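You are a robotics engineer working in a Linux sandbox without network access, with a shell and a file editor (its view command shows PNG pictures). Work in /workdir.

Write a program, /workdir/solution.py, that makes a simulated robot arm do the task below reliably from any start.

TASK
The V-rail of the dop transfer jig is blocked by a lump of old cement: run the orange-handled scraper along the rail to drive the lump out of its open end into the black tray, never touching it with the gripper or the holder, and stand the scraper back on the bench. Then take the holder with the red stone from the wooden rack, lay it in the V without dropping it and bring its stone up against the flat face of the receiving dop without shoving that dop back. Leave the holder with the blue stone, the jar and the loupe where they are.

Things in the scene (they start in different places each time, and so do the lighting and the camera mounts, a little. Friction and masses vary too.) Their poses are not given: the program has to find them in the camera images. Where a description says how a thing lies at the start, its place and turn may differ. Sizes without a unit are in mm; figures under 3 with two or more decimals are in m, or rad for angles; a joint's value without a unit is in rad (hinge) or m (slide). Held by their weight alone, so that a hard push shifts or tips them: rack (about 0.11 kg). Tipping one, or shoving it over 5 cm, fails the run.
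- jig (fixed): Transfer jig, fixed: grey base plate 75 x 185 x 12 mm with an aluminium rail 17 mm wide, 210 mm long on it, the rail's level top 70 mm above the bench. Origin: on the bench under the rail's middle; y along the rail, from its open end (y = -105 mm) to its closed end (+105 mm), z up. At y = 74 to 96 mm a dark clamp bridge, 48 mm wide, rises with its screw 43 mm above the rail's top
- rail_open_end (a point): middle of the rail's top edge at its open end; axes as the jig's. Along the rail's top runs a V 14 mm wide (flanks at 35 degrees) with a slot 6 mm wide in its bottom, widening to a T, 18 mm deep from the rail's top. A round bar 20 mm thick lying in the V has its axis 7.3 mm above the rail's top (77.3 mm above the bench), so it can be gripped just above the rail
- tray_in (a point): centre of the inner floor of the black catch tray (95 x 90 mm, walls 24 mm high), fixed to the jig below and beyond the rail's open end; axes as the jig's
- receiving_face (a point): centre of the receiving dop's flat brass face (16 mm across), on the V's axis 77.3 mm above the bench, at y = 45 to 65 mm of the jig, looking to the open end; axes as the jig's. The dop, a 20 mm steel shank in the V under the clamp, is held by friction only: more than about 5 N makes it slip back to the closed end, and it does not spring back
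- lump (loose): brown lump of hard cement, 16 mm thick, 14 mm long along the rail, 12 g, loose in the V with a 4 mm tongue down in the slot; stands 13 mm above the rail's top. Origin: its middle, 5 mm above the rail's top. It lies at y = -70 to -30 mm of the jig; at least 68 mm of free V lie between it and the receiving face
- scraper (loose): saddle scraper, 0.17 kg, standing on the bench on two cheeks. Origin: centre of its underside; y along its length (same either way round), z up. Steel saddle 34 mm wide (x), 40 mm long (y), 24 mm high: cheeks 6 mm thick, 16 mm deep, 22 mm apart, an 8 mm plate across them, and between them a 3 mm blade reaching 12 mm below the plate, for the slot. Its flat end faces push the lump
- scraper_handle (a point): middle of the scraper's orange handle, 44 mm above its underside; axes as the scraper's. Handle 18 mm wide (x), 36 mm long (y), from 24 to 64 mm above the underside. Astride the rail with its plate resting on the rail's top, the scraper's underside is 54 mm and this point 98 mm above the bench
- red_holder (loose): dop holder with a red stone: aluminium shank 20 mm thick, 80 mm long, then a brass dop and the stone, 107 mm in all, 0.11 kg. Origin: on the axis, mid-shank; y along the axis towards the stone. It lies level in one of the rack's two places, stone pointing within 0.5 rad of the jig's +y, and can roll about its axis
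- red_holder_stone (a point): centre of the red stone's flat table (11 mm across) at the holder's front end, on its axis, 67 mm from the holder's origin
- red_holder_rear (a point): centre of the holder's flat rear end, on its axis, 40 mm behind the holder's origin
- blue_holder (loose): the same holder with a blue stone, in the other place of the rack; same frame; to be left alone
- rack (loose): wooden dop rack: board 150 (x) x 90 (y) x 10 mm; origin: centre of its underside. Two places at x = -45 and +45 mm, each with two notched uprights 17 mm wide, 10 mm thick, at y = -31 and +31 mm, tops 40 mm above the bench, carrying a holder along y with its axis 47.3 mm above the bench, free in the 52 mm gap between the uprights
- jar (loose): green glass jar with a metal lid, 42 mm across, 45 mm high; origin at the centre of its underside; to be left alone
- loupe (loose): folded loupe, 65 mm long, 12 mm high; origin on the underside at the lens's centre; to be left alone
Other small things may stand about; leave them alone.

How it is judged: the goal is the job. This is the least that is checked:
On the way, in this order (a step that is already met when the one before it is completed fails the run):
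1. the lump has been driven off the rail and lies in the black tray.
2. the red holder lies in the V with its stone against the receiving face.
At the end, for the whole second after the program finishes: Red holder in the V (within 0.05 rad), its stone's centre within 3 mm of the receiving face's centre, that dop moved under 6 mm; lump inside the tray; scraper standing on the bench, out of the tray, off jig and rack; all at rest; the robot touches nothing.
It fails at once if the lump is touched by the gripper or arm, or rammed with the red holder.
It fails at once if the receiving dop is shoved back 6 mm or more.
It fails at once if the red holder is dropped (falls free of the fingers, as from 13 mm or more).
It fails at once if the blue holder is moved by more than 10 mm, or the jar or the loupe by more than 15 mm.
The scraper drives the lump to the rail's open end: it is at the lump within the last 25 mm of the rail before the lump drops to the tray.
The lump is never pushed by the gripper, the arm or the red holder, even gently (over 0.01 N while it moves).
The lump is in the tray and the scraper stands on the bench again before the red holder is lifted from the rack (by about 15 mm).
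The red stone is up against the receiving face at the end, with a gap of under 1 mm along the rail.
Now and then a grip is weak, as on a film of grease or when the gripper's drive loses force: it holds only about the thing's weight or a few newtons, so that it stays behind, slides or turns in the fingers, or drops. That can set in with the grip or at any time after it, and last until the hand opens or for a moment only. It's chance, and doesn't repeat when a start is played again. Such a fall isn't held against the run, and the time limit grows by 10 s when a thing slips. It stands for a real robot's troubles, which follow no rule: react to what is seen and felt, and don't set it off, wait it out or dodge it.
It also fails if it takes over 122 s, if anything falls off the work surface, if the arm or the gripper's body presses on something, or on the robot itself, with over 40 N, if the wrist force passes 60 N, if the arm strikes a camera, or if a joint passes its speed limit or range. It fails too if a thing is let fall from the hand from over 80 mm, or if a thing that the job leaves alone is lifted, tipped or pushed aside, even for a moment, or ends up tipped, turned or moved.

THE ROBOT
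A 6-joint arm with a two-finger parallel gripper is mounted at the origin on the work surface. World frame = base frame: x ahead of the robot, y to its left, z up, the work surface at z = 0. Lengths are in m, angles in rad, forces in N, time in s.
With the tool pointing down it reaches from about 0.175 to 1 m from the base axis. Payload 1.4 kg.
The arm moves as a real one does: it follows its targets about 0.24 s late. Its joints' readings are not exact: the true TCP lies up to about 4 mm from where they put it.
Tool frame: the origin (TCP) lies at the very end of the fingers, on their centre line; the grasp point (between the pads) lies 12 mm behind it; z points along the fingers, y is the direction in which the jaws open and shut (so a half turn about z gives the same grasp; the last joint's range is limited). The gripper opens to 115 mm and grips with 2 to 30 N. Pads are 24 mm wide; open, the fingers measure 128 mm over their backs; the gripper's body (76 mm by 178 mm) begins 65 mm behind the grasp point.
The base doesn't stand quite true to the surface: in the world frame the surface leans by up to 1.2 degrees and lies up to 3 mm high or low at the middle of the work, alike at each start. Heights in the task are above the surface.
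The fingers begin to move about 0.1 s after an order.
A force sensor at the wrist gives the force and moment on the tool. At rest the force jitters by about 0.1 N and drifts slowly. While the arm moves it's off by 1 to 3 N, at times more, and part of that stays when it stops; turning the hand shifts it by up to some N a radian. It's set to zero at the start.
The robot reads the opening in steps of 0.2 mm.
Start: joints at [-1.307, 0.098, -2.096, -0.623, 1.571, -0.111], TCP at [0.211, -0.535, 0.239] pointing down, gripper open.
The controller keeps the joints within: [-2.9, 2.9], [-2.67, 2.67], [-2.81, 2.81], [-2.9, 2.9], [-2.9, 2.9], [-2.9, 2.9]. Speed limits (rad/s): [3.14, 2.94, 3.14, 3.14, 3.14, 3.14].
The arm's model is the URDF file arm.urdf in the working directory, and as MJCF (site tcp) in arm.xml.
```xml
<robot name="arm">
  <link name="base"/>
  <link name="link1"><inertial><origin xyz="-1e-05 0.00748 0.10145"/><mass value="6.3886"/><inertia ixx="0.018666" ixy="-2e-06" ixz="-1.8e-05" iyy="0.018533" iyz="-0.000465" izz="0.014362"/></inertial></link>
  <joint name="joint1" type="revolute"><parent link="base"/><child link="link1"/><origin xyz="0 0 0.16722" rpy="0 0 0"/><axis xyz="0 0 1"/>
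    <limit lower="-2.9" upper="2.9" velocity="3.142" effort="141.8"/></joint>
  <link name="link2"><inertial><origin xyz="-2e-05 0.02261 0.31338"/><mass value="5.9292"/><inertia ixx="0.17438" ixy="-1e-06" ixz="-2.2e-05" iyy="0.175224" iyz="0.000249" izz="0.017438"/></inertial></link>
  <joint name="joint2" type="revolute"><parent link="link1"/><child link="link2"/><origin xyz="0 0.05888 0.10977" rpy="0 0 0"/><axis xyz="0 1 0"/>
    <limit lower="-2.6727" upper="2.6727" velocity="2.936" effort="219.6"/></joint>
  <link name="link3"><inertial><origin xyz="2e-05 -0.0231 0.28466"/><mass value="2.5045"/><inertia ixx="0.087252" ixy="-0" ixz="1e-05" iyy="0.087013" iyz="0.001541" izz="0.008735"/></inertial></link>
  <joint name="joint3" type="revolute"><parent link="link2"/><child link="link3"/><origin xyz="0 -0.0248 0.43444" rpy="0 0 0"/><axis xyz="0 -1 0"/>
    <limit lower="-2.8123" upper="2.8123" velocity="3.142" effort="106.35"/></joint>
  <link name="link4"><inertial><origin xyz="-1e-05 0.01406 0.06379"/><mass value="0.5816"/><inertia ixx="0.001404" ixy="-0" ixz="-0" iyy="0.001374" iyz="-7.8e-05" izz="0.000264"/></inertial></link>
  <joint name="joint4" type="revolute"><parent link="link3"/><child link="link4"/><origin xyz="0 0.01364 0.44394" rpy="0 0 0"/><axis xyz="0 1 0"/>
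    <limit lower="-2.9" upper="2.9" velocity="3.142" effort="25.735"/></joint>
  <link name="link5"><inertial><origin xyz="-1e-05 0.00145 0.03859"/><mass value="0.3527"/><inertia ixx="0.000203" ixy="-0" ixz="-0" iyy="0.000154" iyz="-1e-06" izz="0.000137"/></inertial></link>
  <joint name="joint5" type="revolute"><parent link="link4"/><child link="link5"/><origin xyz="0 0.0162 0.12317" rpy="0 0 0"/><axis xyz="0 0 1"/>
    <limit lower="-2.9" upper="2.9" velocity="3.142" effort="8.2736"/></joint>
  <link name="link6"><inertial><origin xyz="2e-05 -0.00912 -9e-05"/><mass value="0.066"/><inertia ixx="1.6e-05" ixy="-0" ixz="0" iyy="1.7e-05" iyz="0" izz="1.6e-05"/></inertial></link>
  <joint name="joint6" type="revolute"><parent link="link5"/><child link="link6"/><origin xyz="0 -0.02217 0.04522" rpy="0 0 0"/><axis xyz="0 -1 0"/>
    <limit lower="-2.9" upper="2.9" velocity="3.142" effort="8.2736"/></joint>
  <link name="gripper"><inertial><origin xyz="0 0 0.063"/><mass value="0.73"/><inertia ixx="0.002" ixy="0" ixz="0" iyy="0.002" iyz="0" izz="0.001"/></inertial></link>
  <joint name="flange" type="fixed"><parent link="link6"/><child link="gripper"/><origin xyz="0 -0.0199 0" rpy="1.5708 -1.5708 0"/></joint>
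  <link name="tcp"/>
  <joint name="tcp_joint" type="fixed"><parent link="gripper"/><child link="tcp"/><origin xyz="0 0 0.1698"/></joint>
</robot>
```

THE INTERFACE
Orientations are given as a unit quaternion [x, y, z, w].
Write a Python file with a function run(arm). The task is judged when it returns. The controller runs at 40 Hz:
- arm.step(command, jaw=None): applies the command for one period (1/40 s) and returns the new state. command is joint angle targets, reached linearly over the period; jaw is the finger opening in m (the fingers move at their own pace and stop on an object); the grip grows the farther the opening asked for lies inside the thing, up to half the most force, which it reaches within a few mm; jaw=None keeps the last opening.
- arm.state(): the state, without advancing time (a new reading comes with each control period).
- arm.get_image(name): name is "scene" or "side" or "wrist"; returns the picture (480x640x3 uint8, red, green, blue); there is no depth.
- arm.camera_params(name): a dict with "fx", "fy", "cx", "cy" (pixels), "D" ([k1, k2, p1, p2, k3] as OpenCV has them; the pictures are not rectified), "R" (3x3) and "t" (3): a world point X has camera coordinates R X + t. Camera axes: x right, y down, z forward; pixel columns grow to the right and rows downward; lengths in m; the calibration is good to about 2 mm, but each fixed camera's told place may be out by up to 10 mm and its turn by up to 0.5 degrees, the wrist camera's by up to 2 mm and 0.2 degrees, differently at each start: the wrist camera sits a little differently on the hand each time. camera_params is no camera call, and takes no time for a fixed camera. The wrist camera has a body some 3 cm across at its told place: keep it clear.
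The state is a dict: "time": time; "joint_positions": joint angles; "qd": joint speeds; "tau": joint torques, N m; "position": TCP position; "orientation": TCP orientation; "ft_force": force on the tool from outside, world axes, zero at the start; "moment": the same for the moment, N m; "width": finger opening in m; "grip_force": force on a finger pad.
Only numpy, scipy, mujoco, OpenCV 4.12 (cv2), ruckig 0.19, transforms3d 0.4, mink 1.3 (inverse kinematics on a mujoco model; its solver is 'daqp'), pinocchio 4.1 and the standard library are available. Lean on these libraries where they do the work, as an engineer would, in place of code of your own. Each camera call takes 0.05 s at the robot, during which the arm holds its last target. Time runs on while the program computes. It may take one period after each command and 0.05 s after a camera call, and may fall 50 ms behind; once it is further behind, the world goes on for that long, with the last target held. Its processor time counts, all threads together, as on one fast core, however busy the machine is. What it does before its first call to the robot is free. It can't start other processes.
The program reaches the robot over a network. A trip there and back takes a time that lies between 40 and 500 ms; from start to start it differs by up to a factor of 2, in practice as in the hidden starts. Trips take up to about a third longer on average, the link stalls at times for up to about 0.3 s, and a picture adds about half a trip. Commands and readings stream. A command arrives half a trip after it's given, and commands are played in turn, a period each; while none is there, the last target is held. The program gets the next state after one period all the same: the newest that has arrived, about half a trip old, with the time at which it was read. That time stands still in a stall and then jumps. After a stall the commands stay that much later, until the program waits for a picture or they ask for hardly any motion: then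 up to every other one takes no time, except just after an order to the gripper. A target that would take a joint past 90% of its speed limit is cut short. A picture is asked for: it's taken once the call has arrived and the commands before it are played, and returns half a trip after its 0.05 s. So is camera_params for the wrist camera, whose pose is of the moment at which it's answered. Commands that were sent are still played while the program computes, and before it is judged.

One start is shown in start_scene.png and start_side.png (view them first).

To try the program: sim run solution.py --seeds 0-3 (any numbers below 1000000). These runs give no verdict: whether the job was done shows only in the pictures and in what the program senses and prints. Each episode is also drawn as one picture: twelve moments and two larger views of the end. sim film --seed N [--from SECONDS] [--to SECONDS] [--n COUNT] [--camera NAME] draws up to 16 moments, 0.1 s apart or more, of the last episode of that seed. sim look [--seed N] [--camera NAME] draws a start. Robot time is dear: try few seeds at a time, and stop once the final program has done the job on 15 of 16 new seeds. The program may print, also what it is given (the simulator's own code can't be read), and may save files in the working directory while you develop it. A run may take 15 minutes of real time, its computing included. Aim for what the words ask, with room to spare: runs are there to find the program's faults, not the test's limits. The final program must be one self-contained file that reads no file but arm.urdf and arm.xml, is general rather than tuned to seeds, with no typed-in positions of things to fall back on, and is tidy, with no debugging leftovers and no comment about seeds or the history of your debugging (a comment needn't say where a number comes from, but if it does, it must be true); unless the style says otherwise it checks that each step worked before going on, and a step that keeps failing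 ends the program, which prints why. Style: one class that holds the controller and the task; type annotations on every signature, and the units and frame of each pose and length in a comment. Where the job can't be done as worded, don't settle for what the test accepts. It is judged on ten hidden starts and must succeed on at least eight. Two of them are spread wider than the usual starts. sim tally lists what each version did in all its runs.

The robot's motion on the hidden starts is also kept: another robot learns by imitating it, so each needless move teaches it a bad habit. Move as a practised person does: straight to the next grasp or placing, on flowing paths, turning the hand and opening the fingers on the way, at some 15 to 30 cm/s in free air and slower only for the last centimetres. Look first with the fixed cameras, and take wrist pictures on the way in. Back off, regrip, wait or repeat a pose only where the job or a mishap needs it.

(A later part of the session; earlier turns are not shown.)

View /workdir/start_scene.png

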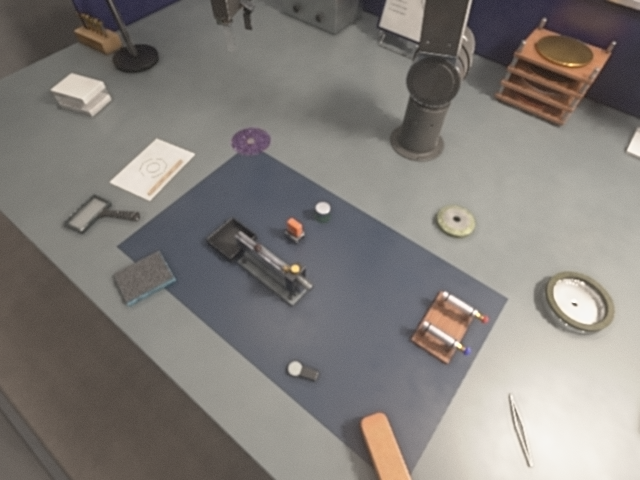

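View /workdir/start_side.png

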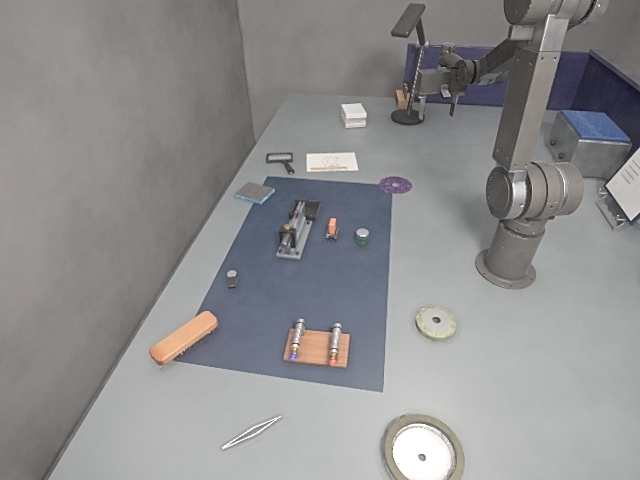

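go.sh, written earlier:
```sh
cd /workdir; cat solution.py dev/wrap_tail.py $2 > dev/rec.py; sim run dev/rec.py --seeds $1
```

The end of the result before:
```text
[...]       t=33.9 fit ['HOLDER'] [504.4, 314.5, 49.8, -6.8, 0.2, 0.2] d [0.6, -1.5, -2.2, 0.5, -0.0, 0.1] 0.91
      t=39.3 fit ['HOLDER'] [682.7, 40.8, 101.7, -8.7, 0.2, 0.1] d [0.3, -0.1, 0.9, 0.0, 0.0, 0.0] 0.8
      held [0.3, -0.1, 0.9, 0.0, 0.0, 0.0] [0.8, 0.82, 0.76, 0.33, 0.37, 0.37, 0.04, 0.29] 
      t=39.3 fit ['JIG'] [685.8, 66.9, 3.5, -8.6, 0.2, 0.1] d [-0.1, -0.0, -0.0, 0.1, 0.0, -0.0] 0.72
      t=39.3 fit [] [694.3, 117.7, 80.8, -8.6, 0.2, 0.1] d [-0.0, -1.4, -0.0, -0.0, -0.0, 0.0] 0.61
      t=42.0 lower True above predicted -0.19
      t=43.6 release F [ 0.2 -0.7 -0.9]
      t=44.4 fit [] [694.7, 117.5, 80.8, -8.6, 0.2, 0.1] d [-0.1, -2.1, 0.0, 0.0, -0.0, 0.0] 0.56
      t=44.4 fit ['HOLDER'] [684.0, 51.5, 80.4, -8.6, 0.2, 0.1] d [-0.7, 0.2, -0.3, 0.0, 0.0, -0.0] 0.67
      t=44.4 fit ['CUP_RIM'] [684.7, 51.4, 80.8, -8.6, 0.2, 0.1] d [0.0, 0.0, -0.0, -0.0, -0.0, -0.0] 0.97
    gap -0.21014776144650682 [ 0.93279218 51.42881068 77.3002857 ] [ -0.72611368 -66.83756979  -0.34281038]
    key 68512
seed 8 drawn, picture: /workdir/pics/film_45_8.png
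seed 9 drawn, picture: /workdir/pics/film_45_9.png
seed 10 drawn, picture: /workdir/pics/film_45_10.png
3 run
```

```bash
cd /workdir && wc solution.py && cat -n solution.py | sed -n 1,420p
```

```bash
cd /workdir && cat -n solution.py | sed -n 420,900p
```

```bash
cd /workdir && cat dev/go.sh dev/wrap_tail.py dev/drop.py dev/drop2.py dev/ed.py dev/show.py dev/log.py; sim tally | tail -30
```

```text
  762  5591 41954 solution.py
     1	"""Scrape the cement lump off the transfer jig's rail, then seat the red holder against the dop.
     2	
     3	Lengths are in m, angles in rad and forces in N unless a comment or a factor MM says mm.
     4	A pose is a 4x4 matrix, in the world (robot base) frame unless its comment names another.
     5	The frames of the jig, the scraper, the holder and the tool are those of the task.
     6	"""
     7	import itertools
     8	from typing import Any, Callable, Optional, Sequence
     9	
    10	import cv2
    11	import mujoco
    12	import numpy as np
    13	from numpy.linalg import inv as inverse
    14	from scipy.spatial.transform import Rotation
    15	
    16	Array = np.ndarray
    17	View = dict[str, Any]  # an undistorted picture's colour maps and its 3x4 world-to-pixel matrix
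    18	Part = tuple[Array, int, int]  # convex point set (m, thing's frame), colour map, contrast sign
    19	Cue = tuple[int, float, tuple, tuple, tuple, float]
    20	Leg = tuple[Array, float]  # tool pose, speed on the way to it (m/s)
    21	
    22	MM = 1e-3
    23	RATE = 40  # control periods per second
    24	FAST, NEAR, SLOW, CREEP = 0.27, 0.10, 0.03, 0.0015  # tool speeds, m/s
    25	TURN_SPEED = 1.6  # rad/s
    26	LEAD = 0.1  # s by which targets run ahead of the path, against the arm's lag
    27	OPEN = 46 * MM  # of the fingers on the way to a grasp
    28	FIRM = 8  # N on a pad; less is a weak grip
    29	BENCH = 3  # mm, the surface's height in the world frame by the arm's readings
    30	TRIES = 4
    31	GREY, WARM, RED, YELLOW, NEUTRAL, ORANGE, BRASS, RUBY = range(8)  # colour maps
    32	EITHER = 2  # contrast sign of a part that may be lighter or darker than its ground
    33	
    34	
    35	def pose(xyz: Sequence[float] = (0, 0, 0), rotvec: Sequence[float] = (0, 0, 0)) -> Array:
    36	    """Pose from a position (m) and a rotation vector (rad), both in the parent frame."""
    37	    matrix = np.eye(4)
    38	    matrix[:3, :3] = Rotation.from_rotvec(rotvec).as_matrix()
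    39	    matrix[:3, 3] = xyz
    40	    return matrix
    41	
    42	
    43	def at(x: float = 0, y: float = 0, z: float = 0) -> Array:
    44	    """Pure shift by x, y, z (mm) in the parent frame."""
    45	    return pose((x * MM, y * MM, z * MM))
    46	
    47	
    48	def carry(frame: Array, points: Array) -> Array:
    49	    """Points (m) given in a frame, expressed in that frame's parent."""
    50	    return points @ frame[:3, :3].T + frame[:3, 3]
    51	
    52	
    53	def between(frame: Array, thing: Array) -> Array:
    54	    """Position (mm) of the pose thing in the given frame; both are poses in the same parent."""
    55	    return (inverse(frame) @ thing)[:3, 3] / MM
    56	
    57	
    58	def project(camera: Array, points: Array) -> Array:
    59	    """Pixels of points (m) given in the frame that the 3x4 camera matrix maps from."""
    60	    rays = points @ camera[:, :3].T + camera[:, 3]
    61	    return rays[:, :2] / rays[:, 2:]
    62	
    63	
    64	def box(x: tuple, y: tuple, z: tuple, bevel: float = 0) -> Array:
    65	    """Hull points (m) of a box from its extents and edge radius (mm, thing's frame)."""
    66	    corners = np.array(list(itertools.product(*[(a + bevel, b - bevel) for a, b in (x, y, z)])))
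    67	    ways = np.array([w for w in itertools.product((-1, 0, 1), repeat=3) if any(w)])
    68	    rounding = bevel * ways / np.linalg.norm(ways, axis=1, keepdims=True)
    69	    return np.unique((corners[:, None] + rounding).reshape(-1, 3), axis=0) * MM
    70	
    71	
    72	def turned(profile: Sequence[tuple], z: float = 0) -> Array:
    73	    """Hull points (m) of a body turned about a y axis at height z, from (y, radius) pairs (mm)."""
    74	    angles = np.linspace(0, 2 * np.pi, 24, endpoint=False)
    75	    return np.array([(r * np.cos(a), y, z + r * np.sin(a)) for y, r in profile for a in angles]) * MM
    76	
    77	
    78	def arc(y: float, radius: float, way: int) -> Array:
    79	    """Three points (m) over the top of a circle about the y axis (mm): an edge facing way along y."""
    80	    return np.array([(radius * np.sin(a), y, radius * np.cos(a)) for a in (-0.5 * way, 0, 0.5 * way)]) * MM
    81	
    82	
    83	ENTRY = 11  # y (mm, jig's frame) where the scraper is 14 mm or more from both lump and dop
    84	RINGS = (-28.6, 31.9)  # y (mm, holder's frame) of the two dark rings round its shank
    85	
    86	# Silhouettes, nearest to a camera above first. A part with sign 0 only hides those after it.
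    87	SCRAPER = [(box((-9, 9), (-18, 18), (26, 64), 3), WARM, 1),
    88	           (box((-16.9, 16.9), (-19.9, 19.9), (24, 24)), GREY, 1)]
    89	SCRAPER_FALLEN = [SCRAPER[0], (box((-17, 17), (-20, 20), (16, 24)), GREY, EITHER),
    90	                  *[(box(x, (-20, 20), (0, 17)), GREY, EITHER) for x in ((-17, -11), (11, 17))]]
    91	CUP_RIM = [(arc(56.4, 7, 1), RUBY, -1)]  # where the holder's brass ends and the stone begins
    92	HOLDER = [*CUP_RIM, (arc(-40.4, 9.7, -1), GREY, 1),
    93	          *[(arc(y + 1.9 * way, 10, way), GREY, -1) for y in RINGS for way in (-1, 1)],
    94	          *[(np.array([(10 * way, y + 1.5 * way, 0), (10 * way, y - 1.5 * way, 0)]) * MM, GREY, -1)
    95	            for y in RINGS for way in (-1, 1)],
    96	          (turned([(40, 6.5), (56, 7)]), GREY, 0),
    97	          (turned([(56, 5.2), (62, 9), (67, 5.5)]), RED, 1),
    98	          (turned([(-40, 10), (40, 10)]), NEUTRAL, 1)]
    99	SADDLE = box((-17, 17), (-20, 20), (0, 64))  # all round the scraper
   100	SHANK = turned([(-40, 10), (67, 10)])  # all round a holder
   101	CLAMP = box((-24, 24), (74, 96), (12, 100))
   102	JIG = [(turned([(112, 9)])[:, [0, 2, 1]] + (0, 85 * MM, 0), YELLOW, 1),
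   103	       (CLAMP, GREY, 0),
   104	       (turned([(45, 10), (160, 10)], 77.3), GREY, 0),
   105	       (box((-3, 3), (-105, 74), (67.2, 67.2)), GREY, -1),
   106	       (box((-8.5, 8.5), (-105, 74), (70, 70)), GREY, 1),
   107	       (box((-37.25, 37.25), (-79.8, 104.8), (11, 11)), GREY, 1)]
   108	JIG_SOLIDS = [box((-26, 26), (72, 98), (0, 115)), box((-10, 10), (-107, 165), (0, 71)),
   109	              box((-11, 11), (43, 165), (0, 89)), box((-39, 39), (-82, 107), (0, 12))]
   110	DOP_HEAD, DOP_NECK = turned([(0, 7.9), (5, 7.9)]), turned([(4, 9), (20, 9)])  # face's frame
   111	
   112	# Search cues: colour map, full contrast, centre (mm, thing's frame), size of the patch and of
   113	# its surroundings (mm along x and y), weight of the surroundings.
   114	JIG_FAR = [(GREY, -.06, (0, -137, 15), (85, 75), (135, 100), 1),
   115	           (GREY, .2, (0, -25, 70), (14, 140), (50, 140), 1),
   116	           (GREY, -.15, (0, 85, 70), (44, 20), (44, 70), 1),
   117	           (BRASS, .2, (0, 85, 111), (15, 15), (60, 60), 1),
   118	           (NEUTRAL, .1, (0, 10, 25), (70, 170), (190, 170), 1),
   119	           (NEUTRAL, .1, (0, -135, 12), (90, 85), (170, 140), 1)]
   120	JIG_CLOSE = [(GREY, .3, (0, -45, 12), (72, 66), (100, 90), 1),
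   121	             (GREY, .2, (0, -95, 70), (16, 18), (36, 30), 1),
   122	             (GREY, -.1, (0, -55, 67), (5, 90), (15, 90), 1),
   123	             (NEUTRAL, .05, (0, -135, 24), (95, 90), (130, 110), 1)]
   124	SCRAPER_FAR = [(ORANGE, .6, (0, 0, 46), (18, 32), (130, 130), 4),
   125	               (ORANGE, .6, (0, 0, 58), (16, 32), (130, 130), 4)]
   126	SCRAPER_CLOSE = [(ORANGE, .5, (0, 0, 62), (16, 34), (70, 70), 1),
   127	                 (ORANGE, .4, (0, 0, 62), (16, 34), (40, 34), 1),
   128	                 (ORANGE, .5, (0, 0, 40), (16, 34), (130, 130), 2)]
   129	HOLDER_CUES = [(RUBY, .25, (0, 61, 2), (12, 10), (40, 40), 1),
   130	               (RUBY, .25, (0, 61, 2), (12, 10), (70, 70), 1),
   131	               (BRASS, .15, (0, 47, 2), (10, 12), (50, 30), 1),
   132	               (GREY, .3, (0, 0, 4), (14, 76), (50, 76), 1),
   133	               (NEUTRAL, .15, (0, 0, 4), (14, 76), (50, 76), 1)]
   134	LUMP_CUES = [(RUBY, .15, (0, 0, 0), (12, 12), (40, 40), 1),
   135	             (RED, .15, (0, 0, 0), (12, 12), (30, 30), 1)]
   136	DOP_CUES = [(BRASS, .2, (0, 3, 5), (12, 6), (12, 18), 0),
   137	            (BRASS, .15, (0, 2, 5), (12, 4), (30, 30), 1)]
   138	
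   139	# Tool poses in the frame of the thing held. The wrist camera sits on the tool's +x side, so it
   140	# is over the lump while scraping and over the stone while seating the holder.
   141	DOWN = pose(rotvec=(np.pi, 0, 0))
   142	SCRAPER_GRIP = at(z=41) @ pose(rotvec=(0, 0, -np.pi / 2)) @ DOWN
   143	HOLDER_GRIP = at(y=9, z=-7.5) @ pose(rotvec=(0, 0, np.pi / 2)) @ DOWN
   144	
   145	
   146	class DopTransfer:
   147	    """The arm's controller, its vision and the task."""
   148	
   149	    def __init__(self, arm: Any) -> None:
   150	        cv2.setNumThreads(1)
   151	        self.arm = arm
   152	        self.model = mujoco.MjModel.from_xml_path("arm.xml")
   153	        self.data = mujoco.MjData(self.model)
   154	        self.state = arm.state()
   155	        self.joints = np.array(self.state["joint_positions"])  # last target, rad
   156	        self.goal = self.forward(self.joints)  # last tool pose asked for
   157	        self.jaw = self.state["width"]  # last opening asked for, m
   158	        self.wrist = arm.camera_params("wrist")
   159	        self.mount = inverse(self.extrinsics(self.wrist) @ self.tool())  # camera, tool frame
   160	        self.jig = np.eye(4)
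   161	        self.home = np.eye(4)  # where the scraper stood at the start
   162	        self.grip = np.eye(4)  # tool pose in the frame of the thing last gripped
   163	        self.thickness = 0.0  # of the thing last gripped, m
   164	
   165	    # ---- motion ----
   166	
   167	    def forward(self, joints: Array) -> Array:
   168	        """Tool pose at the given joint angles."""
   169	        self.data.qpos[:] = joints
   170	        mujoco.mj_kinematics(self.model, self.data)
   171	        tool = np.eye(4)
   172	        tool[:3, :3], tool[:3, 3] = self.data.site_xmat[0].reshape(3, 3), self.data.site_xpos[0]
   173	        return tool
   174	
   175	    def tool(self) -> Array:
   176	        """Tool pose by the newest joint readings."""
   177	        return self.forward(self.state["joint_positions"])
   178	
   179	    def step(self, tool: Optional[Array] = None) -> None:
   180	        """Send one period's command: on to a nearby tool pose, or hold."""
   181	        if tool is not None:
   182	            jacobian = np.zeros((6, 6))
   183	            for _ in range(2):
   184	                now = self.forward(self.joints)
   185	                mujoco.mj_comPos(self.model, self.data)
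   186	                mujoco.mj_jacSite(self.model, self.data, jacobian[:3], jacobian[3:], 0)
   187	                turn = Rotation.from_matrix(tool[:3, :3] @ now[:3, :3].T).as_rotvec()
   188	                self.joints += np.linalg.solve(jacobian, np.r_[tool[:3, 3] - now[:3, 3], turn])
   189	            self.goal = tool
   190	        self.state = self.arm.step(self.joints.copy(), self.jaw)
   191	
   192	    @staticmethod
   193	    def coordinates(tool: Array) -> Array:
   194	        """World position (m), tilt vector and heading (rad) of a tool pose.
   195	
   196	        The heading is taken within half a turn of the arm's bearing, as the last joint needs.
   197	        """
   198	        axis = np.cross((0, 0, -1), tool[:3, 2])
   199	        tilt = axis / np.sinc(np.arccos(min(-tool[2, 2], 1)) / np.pi)
   200	        side = Rotation.from_rotvec(-tilt).apply(tool[:3, 0].copy())
   201	        bearing = np.arctan2(tool[1, 3], tool[0, 3])
   202	        twist = (np.arctan2(side[1], side[0]) - bearing + np.pi) % (2 * np.pi) - np.pi
   203	        return np.r_[tool[:3, 3], tilt, bearing + np.clip(twist, -2.75, 2.75)]
   204	
   205	    def move(self, legs: Sequence[Leg], stop: Optional[Callable[[], bool]] = None) -> bool:
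   206	        """Flow through tool poses with rounded corners. False if stop() cut the move short."""
   207	        path = [self.coordinates(self.goal)]
   208	        for tool, speed in legs:
   209	            change = self.coordinates(tool) - path[-1]
   210	            seconds = max(np.linalg.norm(change[:3]) / speed, np.linalg.norm(change[3:]) / TURN_SPEED)
   211	            path.extend(np.linspace(path[-1], path[-1] + change, int(seconds * RATE) + 2)[1:])
   212	        window = np.hanning(21)
   213	        padded = np.pad(path, ((20, 20), (0, 0)), mode="edge")
   214	        smooth = np.stack([np.convolve(c, window / window.sum(), "valid") for c in padded.T], 1)
   215	        smooth += LEAD * RATE * np.gradient(smooth, axis=0)
   216	        for point in smooth:
   217	            self.step(pose(point[:3], point[3:6]) @ pose(rotvec=(0, 0, point[6])) @ DOWN)
   218	            if stop and stop():
   219	                return False
   220	        return True
   221	
   222	    def wait(self, seconds: float, until: Optional[Callable[[], bool]] = None) -> bool:
   223	        """Hold still for at most the given time. True as soon as until() holds."""
   224	        for _ in range(round(seconds * RATE)):
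   225	            self.step()
   226	            if until and until():
   227	                return True
   228	        return False
   229	
   230	    def settle(self, within: float) -> None:
   231	        """Hold until the TCP is read to be within a distance (m) of its goal."""
   232	        self.wait(1.5, lambda: np.linalg.norm(self.tool()[:3, 3] - self.goal[:3, 3]) < within)
   233	
   234	    def force_over(self, limit: float) -> Callable[[], bool]:
   235	        """Test for the wrist force differing from its present value by more than limit (N)."""
   236	        rest = np.array(self.state["ft_force"])
   237	        return lambda: np.linalg.norm(self.state["ft_force"] - rest) > limit
   238	
   239	    def over(self, target: Array, height: float) -> list[Leg]:
   240	        """Legs from here to a tool pose that cross with the TCP at world height (m) or more."""
   241	        start, end = self.goal.copy(), target.copy()
   242	        start[2, 3], end[2, 3] = max(start[2, 3], height), max(end[2, 3], height)
   243	        return [(start, FAST), (end, FAST), (target, FAST)]
   244	
   245	    # ---- vision ----
   246	
   247	    @staticmethod
   248	    def extrinsics(params: dict) -> Array:
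   249	        """Pose of the world in a camera's frame."""
   250	        return np.vstack([np.c_[params["R"], params["t"]], (0, 0, 0, 1)])
   251	
   252	    def look(self, name: str = "wrist") -> View:
   253	        """Take a picture, with the arm settled if it is the wrist camera's."""
   254	        if name == "wrist":
   255	            self.settle(1.5 * MM)
   256	        image = self.arm.get_image(name)
   257	        self.state = self.arm.state()
   258	        if name == "wrist":
   259	            return self.develop(image, self.wrist, inverse(self.tool() @ self.mount))
   260	        params = self.arm.camera_params(name)
   261	        return self.develop(image, params, self.extrinsics(params))
   262	
   263	    @staticmethod
   264	    def develop(image: Array, params: dict, world: Array) -> View:
   265	        """Colour maps of a picture; world is the world's pose in the camera's frame."""
   266	        lens = np.array([[params["fx"], 0, params["cx"]], [0, params["fy"], params["cy"]], [0, 0, 1]])
   267	        rgb = cv2.undistort(image, lens, params["D"]) / np.float32(np.median(image[::8, ::8]))
   268	        r, g, b = cv2.split(rgb)
   269	        grey = (r + g + b) / 3
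   270	        warm, red, yellow = (d / (grey + 0.2) for d in (r - b, r - g, g - b))
   271	        patches = [grey, warm, red, yellow, -abs(warm - 0.03),
   272	                   np.clip(np.minimum(3 * red, 8 * yellow) - 0.2, 0, 1),
   273	                   yellow - abs(red) / 2, red - abs(yellow)]
   274	        r, g, b = r * r, g * g, b * b  # in linear light, blur does not shift an edge
   275	        edges = [(r + g + b) / 3, r - b, r - g, 2 * (g - b), -abs(r - b),
   276	                 patches[ORANGE], 2 * patches[BRASS], patches[RUBY]]
   277	        return {"patches": patches, "edges": edges, "camera": lens @ world[:3]}
   278	
   279	    @staticmethod
   280	    def search(views: Sequence[View], cues: Sequence[Cue], centre: Array, reach: tuple,
   281	               turns: Sequence[float], cell: float, slack: float = 0) -> tuple[Array, float]:
   282	        """Best pose of a thing and its score (0 to 1) on a grid about the pose centre.
   283	
   284	        reach: half sizes of the grid along the thing's x and y (mm); turns: about its z (degrees);
   285	        cell: the grid's pitch (mm); slack: how far the views may disagree (mm).
   286	        """
   287	        half = (np.array(reach) / cell).astype(int)
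   288	        rim = int(max(max(cue[4]) for cue in cues) / cell / 2) + 1
   289	        corner = -(half + rim) * cell
   290	        loose = np.ones((2 * int(slack / cell) + 1,) * 2, np.uint8)
   291	        best = centre, 0.0
   292	        for turn in np.radians(turns):
   293	            frame, total = centre @ pose(rotvec=(0, 0, turn)), 0
   294	            for view in views:
   295	                log_score = 0
   296	                for colour, full, (x, y, z), patch, around, weight in cues:
   297	                    plane = np.array([[cell, 0, x + corner[0]], [0, cell, y + corner[1]],
   298	                                      [0, 0, z], [0, 0, 1 / MM]])
   299	                    top = cv2.warpPerspective(
   300	                        view["patches"][colour], view["camera"] @ frame @ plane, 2 * (half + rim) + 1,
   301	                        flags=cv2.INTER_LINEAR | cv2.WARP_INVERSE_MAP, borderMode=cv2.BORDER_REPLICATE)
   302	                    inner, outer = (cv2.blur(top, [int(s / cell) | 1 for s in size])[rim:-rim, rim:-rim]
   303	                                    for size in (patch, around))
   304	                    log_score += np.log(np.tanh(np.maximum((inner - weight * outer) / full, 0)) + 0.05)
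   305	                score = np.exp(log_score / len(cues))
   306	                total += (0.8 * cv2.dilate(score, loose) + 0.2 * score) / len(views)
   307	            _, peak, _, place = cv2.minMaxLoc(total)
   308	            if peak > best[1]:
   309	                best = frame @ at(*(place - half) * cell), peak
   310	        return best
   311	
   312	    @staticmethod
   313	    def outline(camera: Array, points: Array) -> tuple[Array, Array, Array]:
   314	        """Silhouette of a convex part: points on it (m, part's frame) every 3 pixels, their
   315	        outward normals in the picture, and its sides as rows (normal, offset in pixels)."""
   316	        pixels = project(camera, points)
   317	        hull, pitch = np.arange(len(points)), 1
   318	        if len(points) > 3:
   319	            hull, pitch = cv2.convexHull(pixels.astype(np.float32), returnPoints=False)[:, 0], 3
   320	            hull = np.r_[hull, hull[0]]
   321	        sides = np.diff(pixels[hull], axis=0)
   322	        lengths = np.linalg.norm(sides, axis=1)
   323	        normals = sides[:, ::-1] * (1, -1) / lengths[:, None]
   324	        marks = np.r_[0, np.cumsum(lengths)]
   325	        along = np.arange(pitch / 2, marks[-1], pitch)
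   326	        samples = np.stack([np.interp(along, marks, c) for c in points[hull].T], 1)
   327	        return (samples, normals[np.searchsorted(marks, along) - 1],
   328	                np.c_[normals, (normals * pixels[hull[:-1]]).sum(1)])
   329	
   330	    def match_edges(self, view: View, parts: Sequence[Part], frame: Array, hidden: Sequence[Array],
   331	                    reach: float) -> Array:
   332	        """Edges within reach (pixels) of the silhouettes of a thing at the pose frame.
   333	
   334	        Rows: point (m, thing's frame), normal, the edge's offset along it (pixels), strength.
   335	        """
   336	        camera = view["camera"] @ frame
   337	        covers = [self.outline(view["camera"], points)[2] for points in hidden]
   338	        steps = np.arange(-reach - 1, reach + 1.1, 0.5)
   339	        rows = [np.empty((0, 7))]
   340	        for points, colour, sign in parts:
   341	            samples, normals, sides = self.outline(camera, points)
   342	            pixels = project(camera, samples)
   343	            seen = np.all((pixels > 8) & (pixels < (632, 472)), axis=1)
   344	            for cover in covers:
   345	                seen &= (pixels @ cover[:, :2].T - cover[:, 2]).max(1) > 2.5
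   346	            if len(points) > 3:
   347	                covers.append(sides)
   348	            if not sign or not seen.any():
   349	                continue
   350	            samples, normals, pixels = samples[seen], normals[seen], pixels[seen]
   351	            across = pixels[:, None] + steps[:, None] * normals[:, None]
   352	            tangents = normals[:, None, ::-1] * (1, -1)
   353	            profile = np.mean([cv2.remap(view["edges"][colour], np.float32(across + s * tangents),
   354	                                         None, cv2.INTER_CUBIC) for s in (-1.5, 0, 1.5)], axis=0)
   355	            drop, offsets = profile[:, :-4] - profile[:, 4:], steps[2:-2]
   356	            drop = 2 * abs(drop) if sign == EITHER else sign * drop
   357	            peak = np.argmax((drop * np.exp(-0.5 * (offsets / reach) ** 2))[:, 1:-1], axis=1) + 1
   358	            low, top, high = (drop[np.arange(len(peak)), peak + k] for k in (-1, 0, 1))
   359	            fine = np.clip((low - high) / np.minimum(low - 2 * top + high, -1e-6) / 4, -0.5, 0.5)
   360	            rows.append(np.c_[samples, normals, (normals * pixels).sum(1) + offsets[peak] + fine,
   361	                              np.clip(top / 0.25, 0, 1) ** 2])
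   362	        return np.vstack(rows)
   363	
   364	    def fit(self, view: View, parts: Sequence[Part], guess: Array, spread: Sequence[float],
   365	            hidden: Sequence[Array] = ()) -> tuple[Array, float]:
   366	        """Pose of a thing from its silhouettes, and the share of them that lies on edges.
   367	
   368	        spread: how far off the guess may be along (mm) and about (degrees) the thing's axes;
   369	        hidden: convex point sets (m, world frame) that stand before the thing, besides the hand.
   370	        """
   371	        hidden = [carry(self.tool(), shape) for shape in self.hand(self.state["width"])] + list(hidden)
   372	        prior = np.r_[np.array(spread[:3]) * MM, np.radians(spread[3:])] ** -2
   373	        shift = np.zeros(6)
   374	
   375	        def misses(trial: Array) -> Array:
   376	            pixels = project(view["camera"] @ guess @ pose(trial[:3], trial[3:]), edges[:, :3])
   377	            return (pixels * edges[:, 3:5]).sum(1) - edges[:, 5]
   378	
   379	        for reach in (12, 8, 6, 4, 2.5, 2.5):
   380	            edges = self.match_edges(view, parts, guess @ pose(shift[:3], shift[3:]), hidden, reach)
   381	            if len(edges) < 10:
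   382	                return guess, 0.0
   383	            miss, change = misses(shift), np.zeros(6)
   384	            slope = np.stack([(misses(shift + d) - miss) / 1e-5 for d in np.eye(6) * 1e-5], 1)
   385	            for _ in range(6):
   386	                weight = edges[:, 6] / (1 + ((miss + slope @ change) * 3.5 / reach) ** 2) ** 2 / 9
   387	                change = -np.linalg.solve(slope.T * weight @ slope + np.diag(prior),
   388	                                          slope.T * weight @ miss + prior * shift)
   389	            shift += change
   390	        support = np.mean(edges[:, 6] * (abs(misses(shift)) < 1.5))
   391	        return guess @ pose(shift[:3], shift[3:]), float(support)
   392	
   393	    def best_fit(self, view: View, parts: Sequence[Part], guesses: Sequence[Array],
   394	                 spread: Sequence[float]) -> tuple[Array, float]:
   395	        """The best supported of the fits from several guesses."""
   396	        return max((self.fit(view, parts, guess, spread) for guess in guesses), key=lambda fit: fit[1])
   397	
   398	    def survey(self, views: Sequence[View], thing: str, turns: Sequence[float], height: float) -> Array:
   399	        """Rough pose of the scraper or the holder anywhere in reach, from the fixed cameras.
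   400	
   401	        turns: those to try about the jig's z axis (degrees); height: above the bench (mm).
   402	        """
   403	        cues = SCRAPER_FAR if thing == "scraper" else HOLDER_CUES
   404	        found, score = self.search(views, cues, self.jig @ at(z=height), (450, 600), turns, 4, 8)
   405	        self.require(score > 0.25, f"the fixed cameras do not show the {thing}")
   406	        return found
   407	
   408	    def see_scraper(self, view: View, guess: Array) -> Optional[Array]:
   409	        """Pose of the scraper standing near the pose guess, in a close wrist picture."""
   410	        rough, score = self.search([view], SCRAPER_CLOSE, self.level(guess), (40, 40), range(-90, 90, 10), 1.5)
   411	        found, support = self.fit(view, SCRAPER, rough, (5, 5, 1.5, .5, .5, 8))
   412	        return found if score > 0.4 and support > 0.6 else None
   413	
   414	    def see_holder(self, view: View, guess: Array) -> Optional[Array]:
   415	        """Pose of the red holder lying level near the pose guess, in a close wrist picture."""
   416	        rough, score = self.search([view], HOLDER_CUES, self.level(guess), (36, 36), range(-20, 21, 4), 1.5)
   417	        found, support = self.fit(view, HOLDER, rough, (5, 5, 8, .5, .1, 5))
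   418	        return found if score > 0.4 and support > 0.5 else None
   419	
   420	    def see_fallen_scraper(self, view: View, guess: Array) -> Optional[Array]:
```

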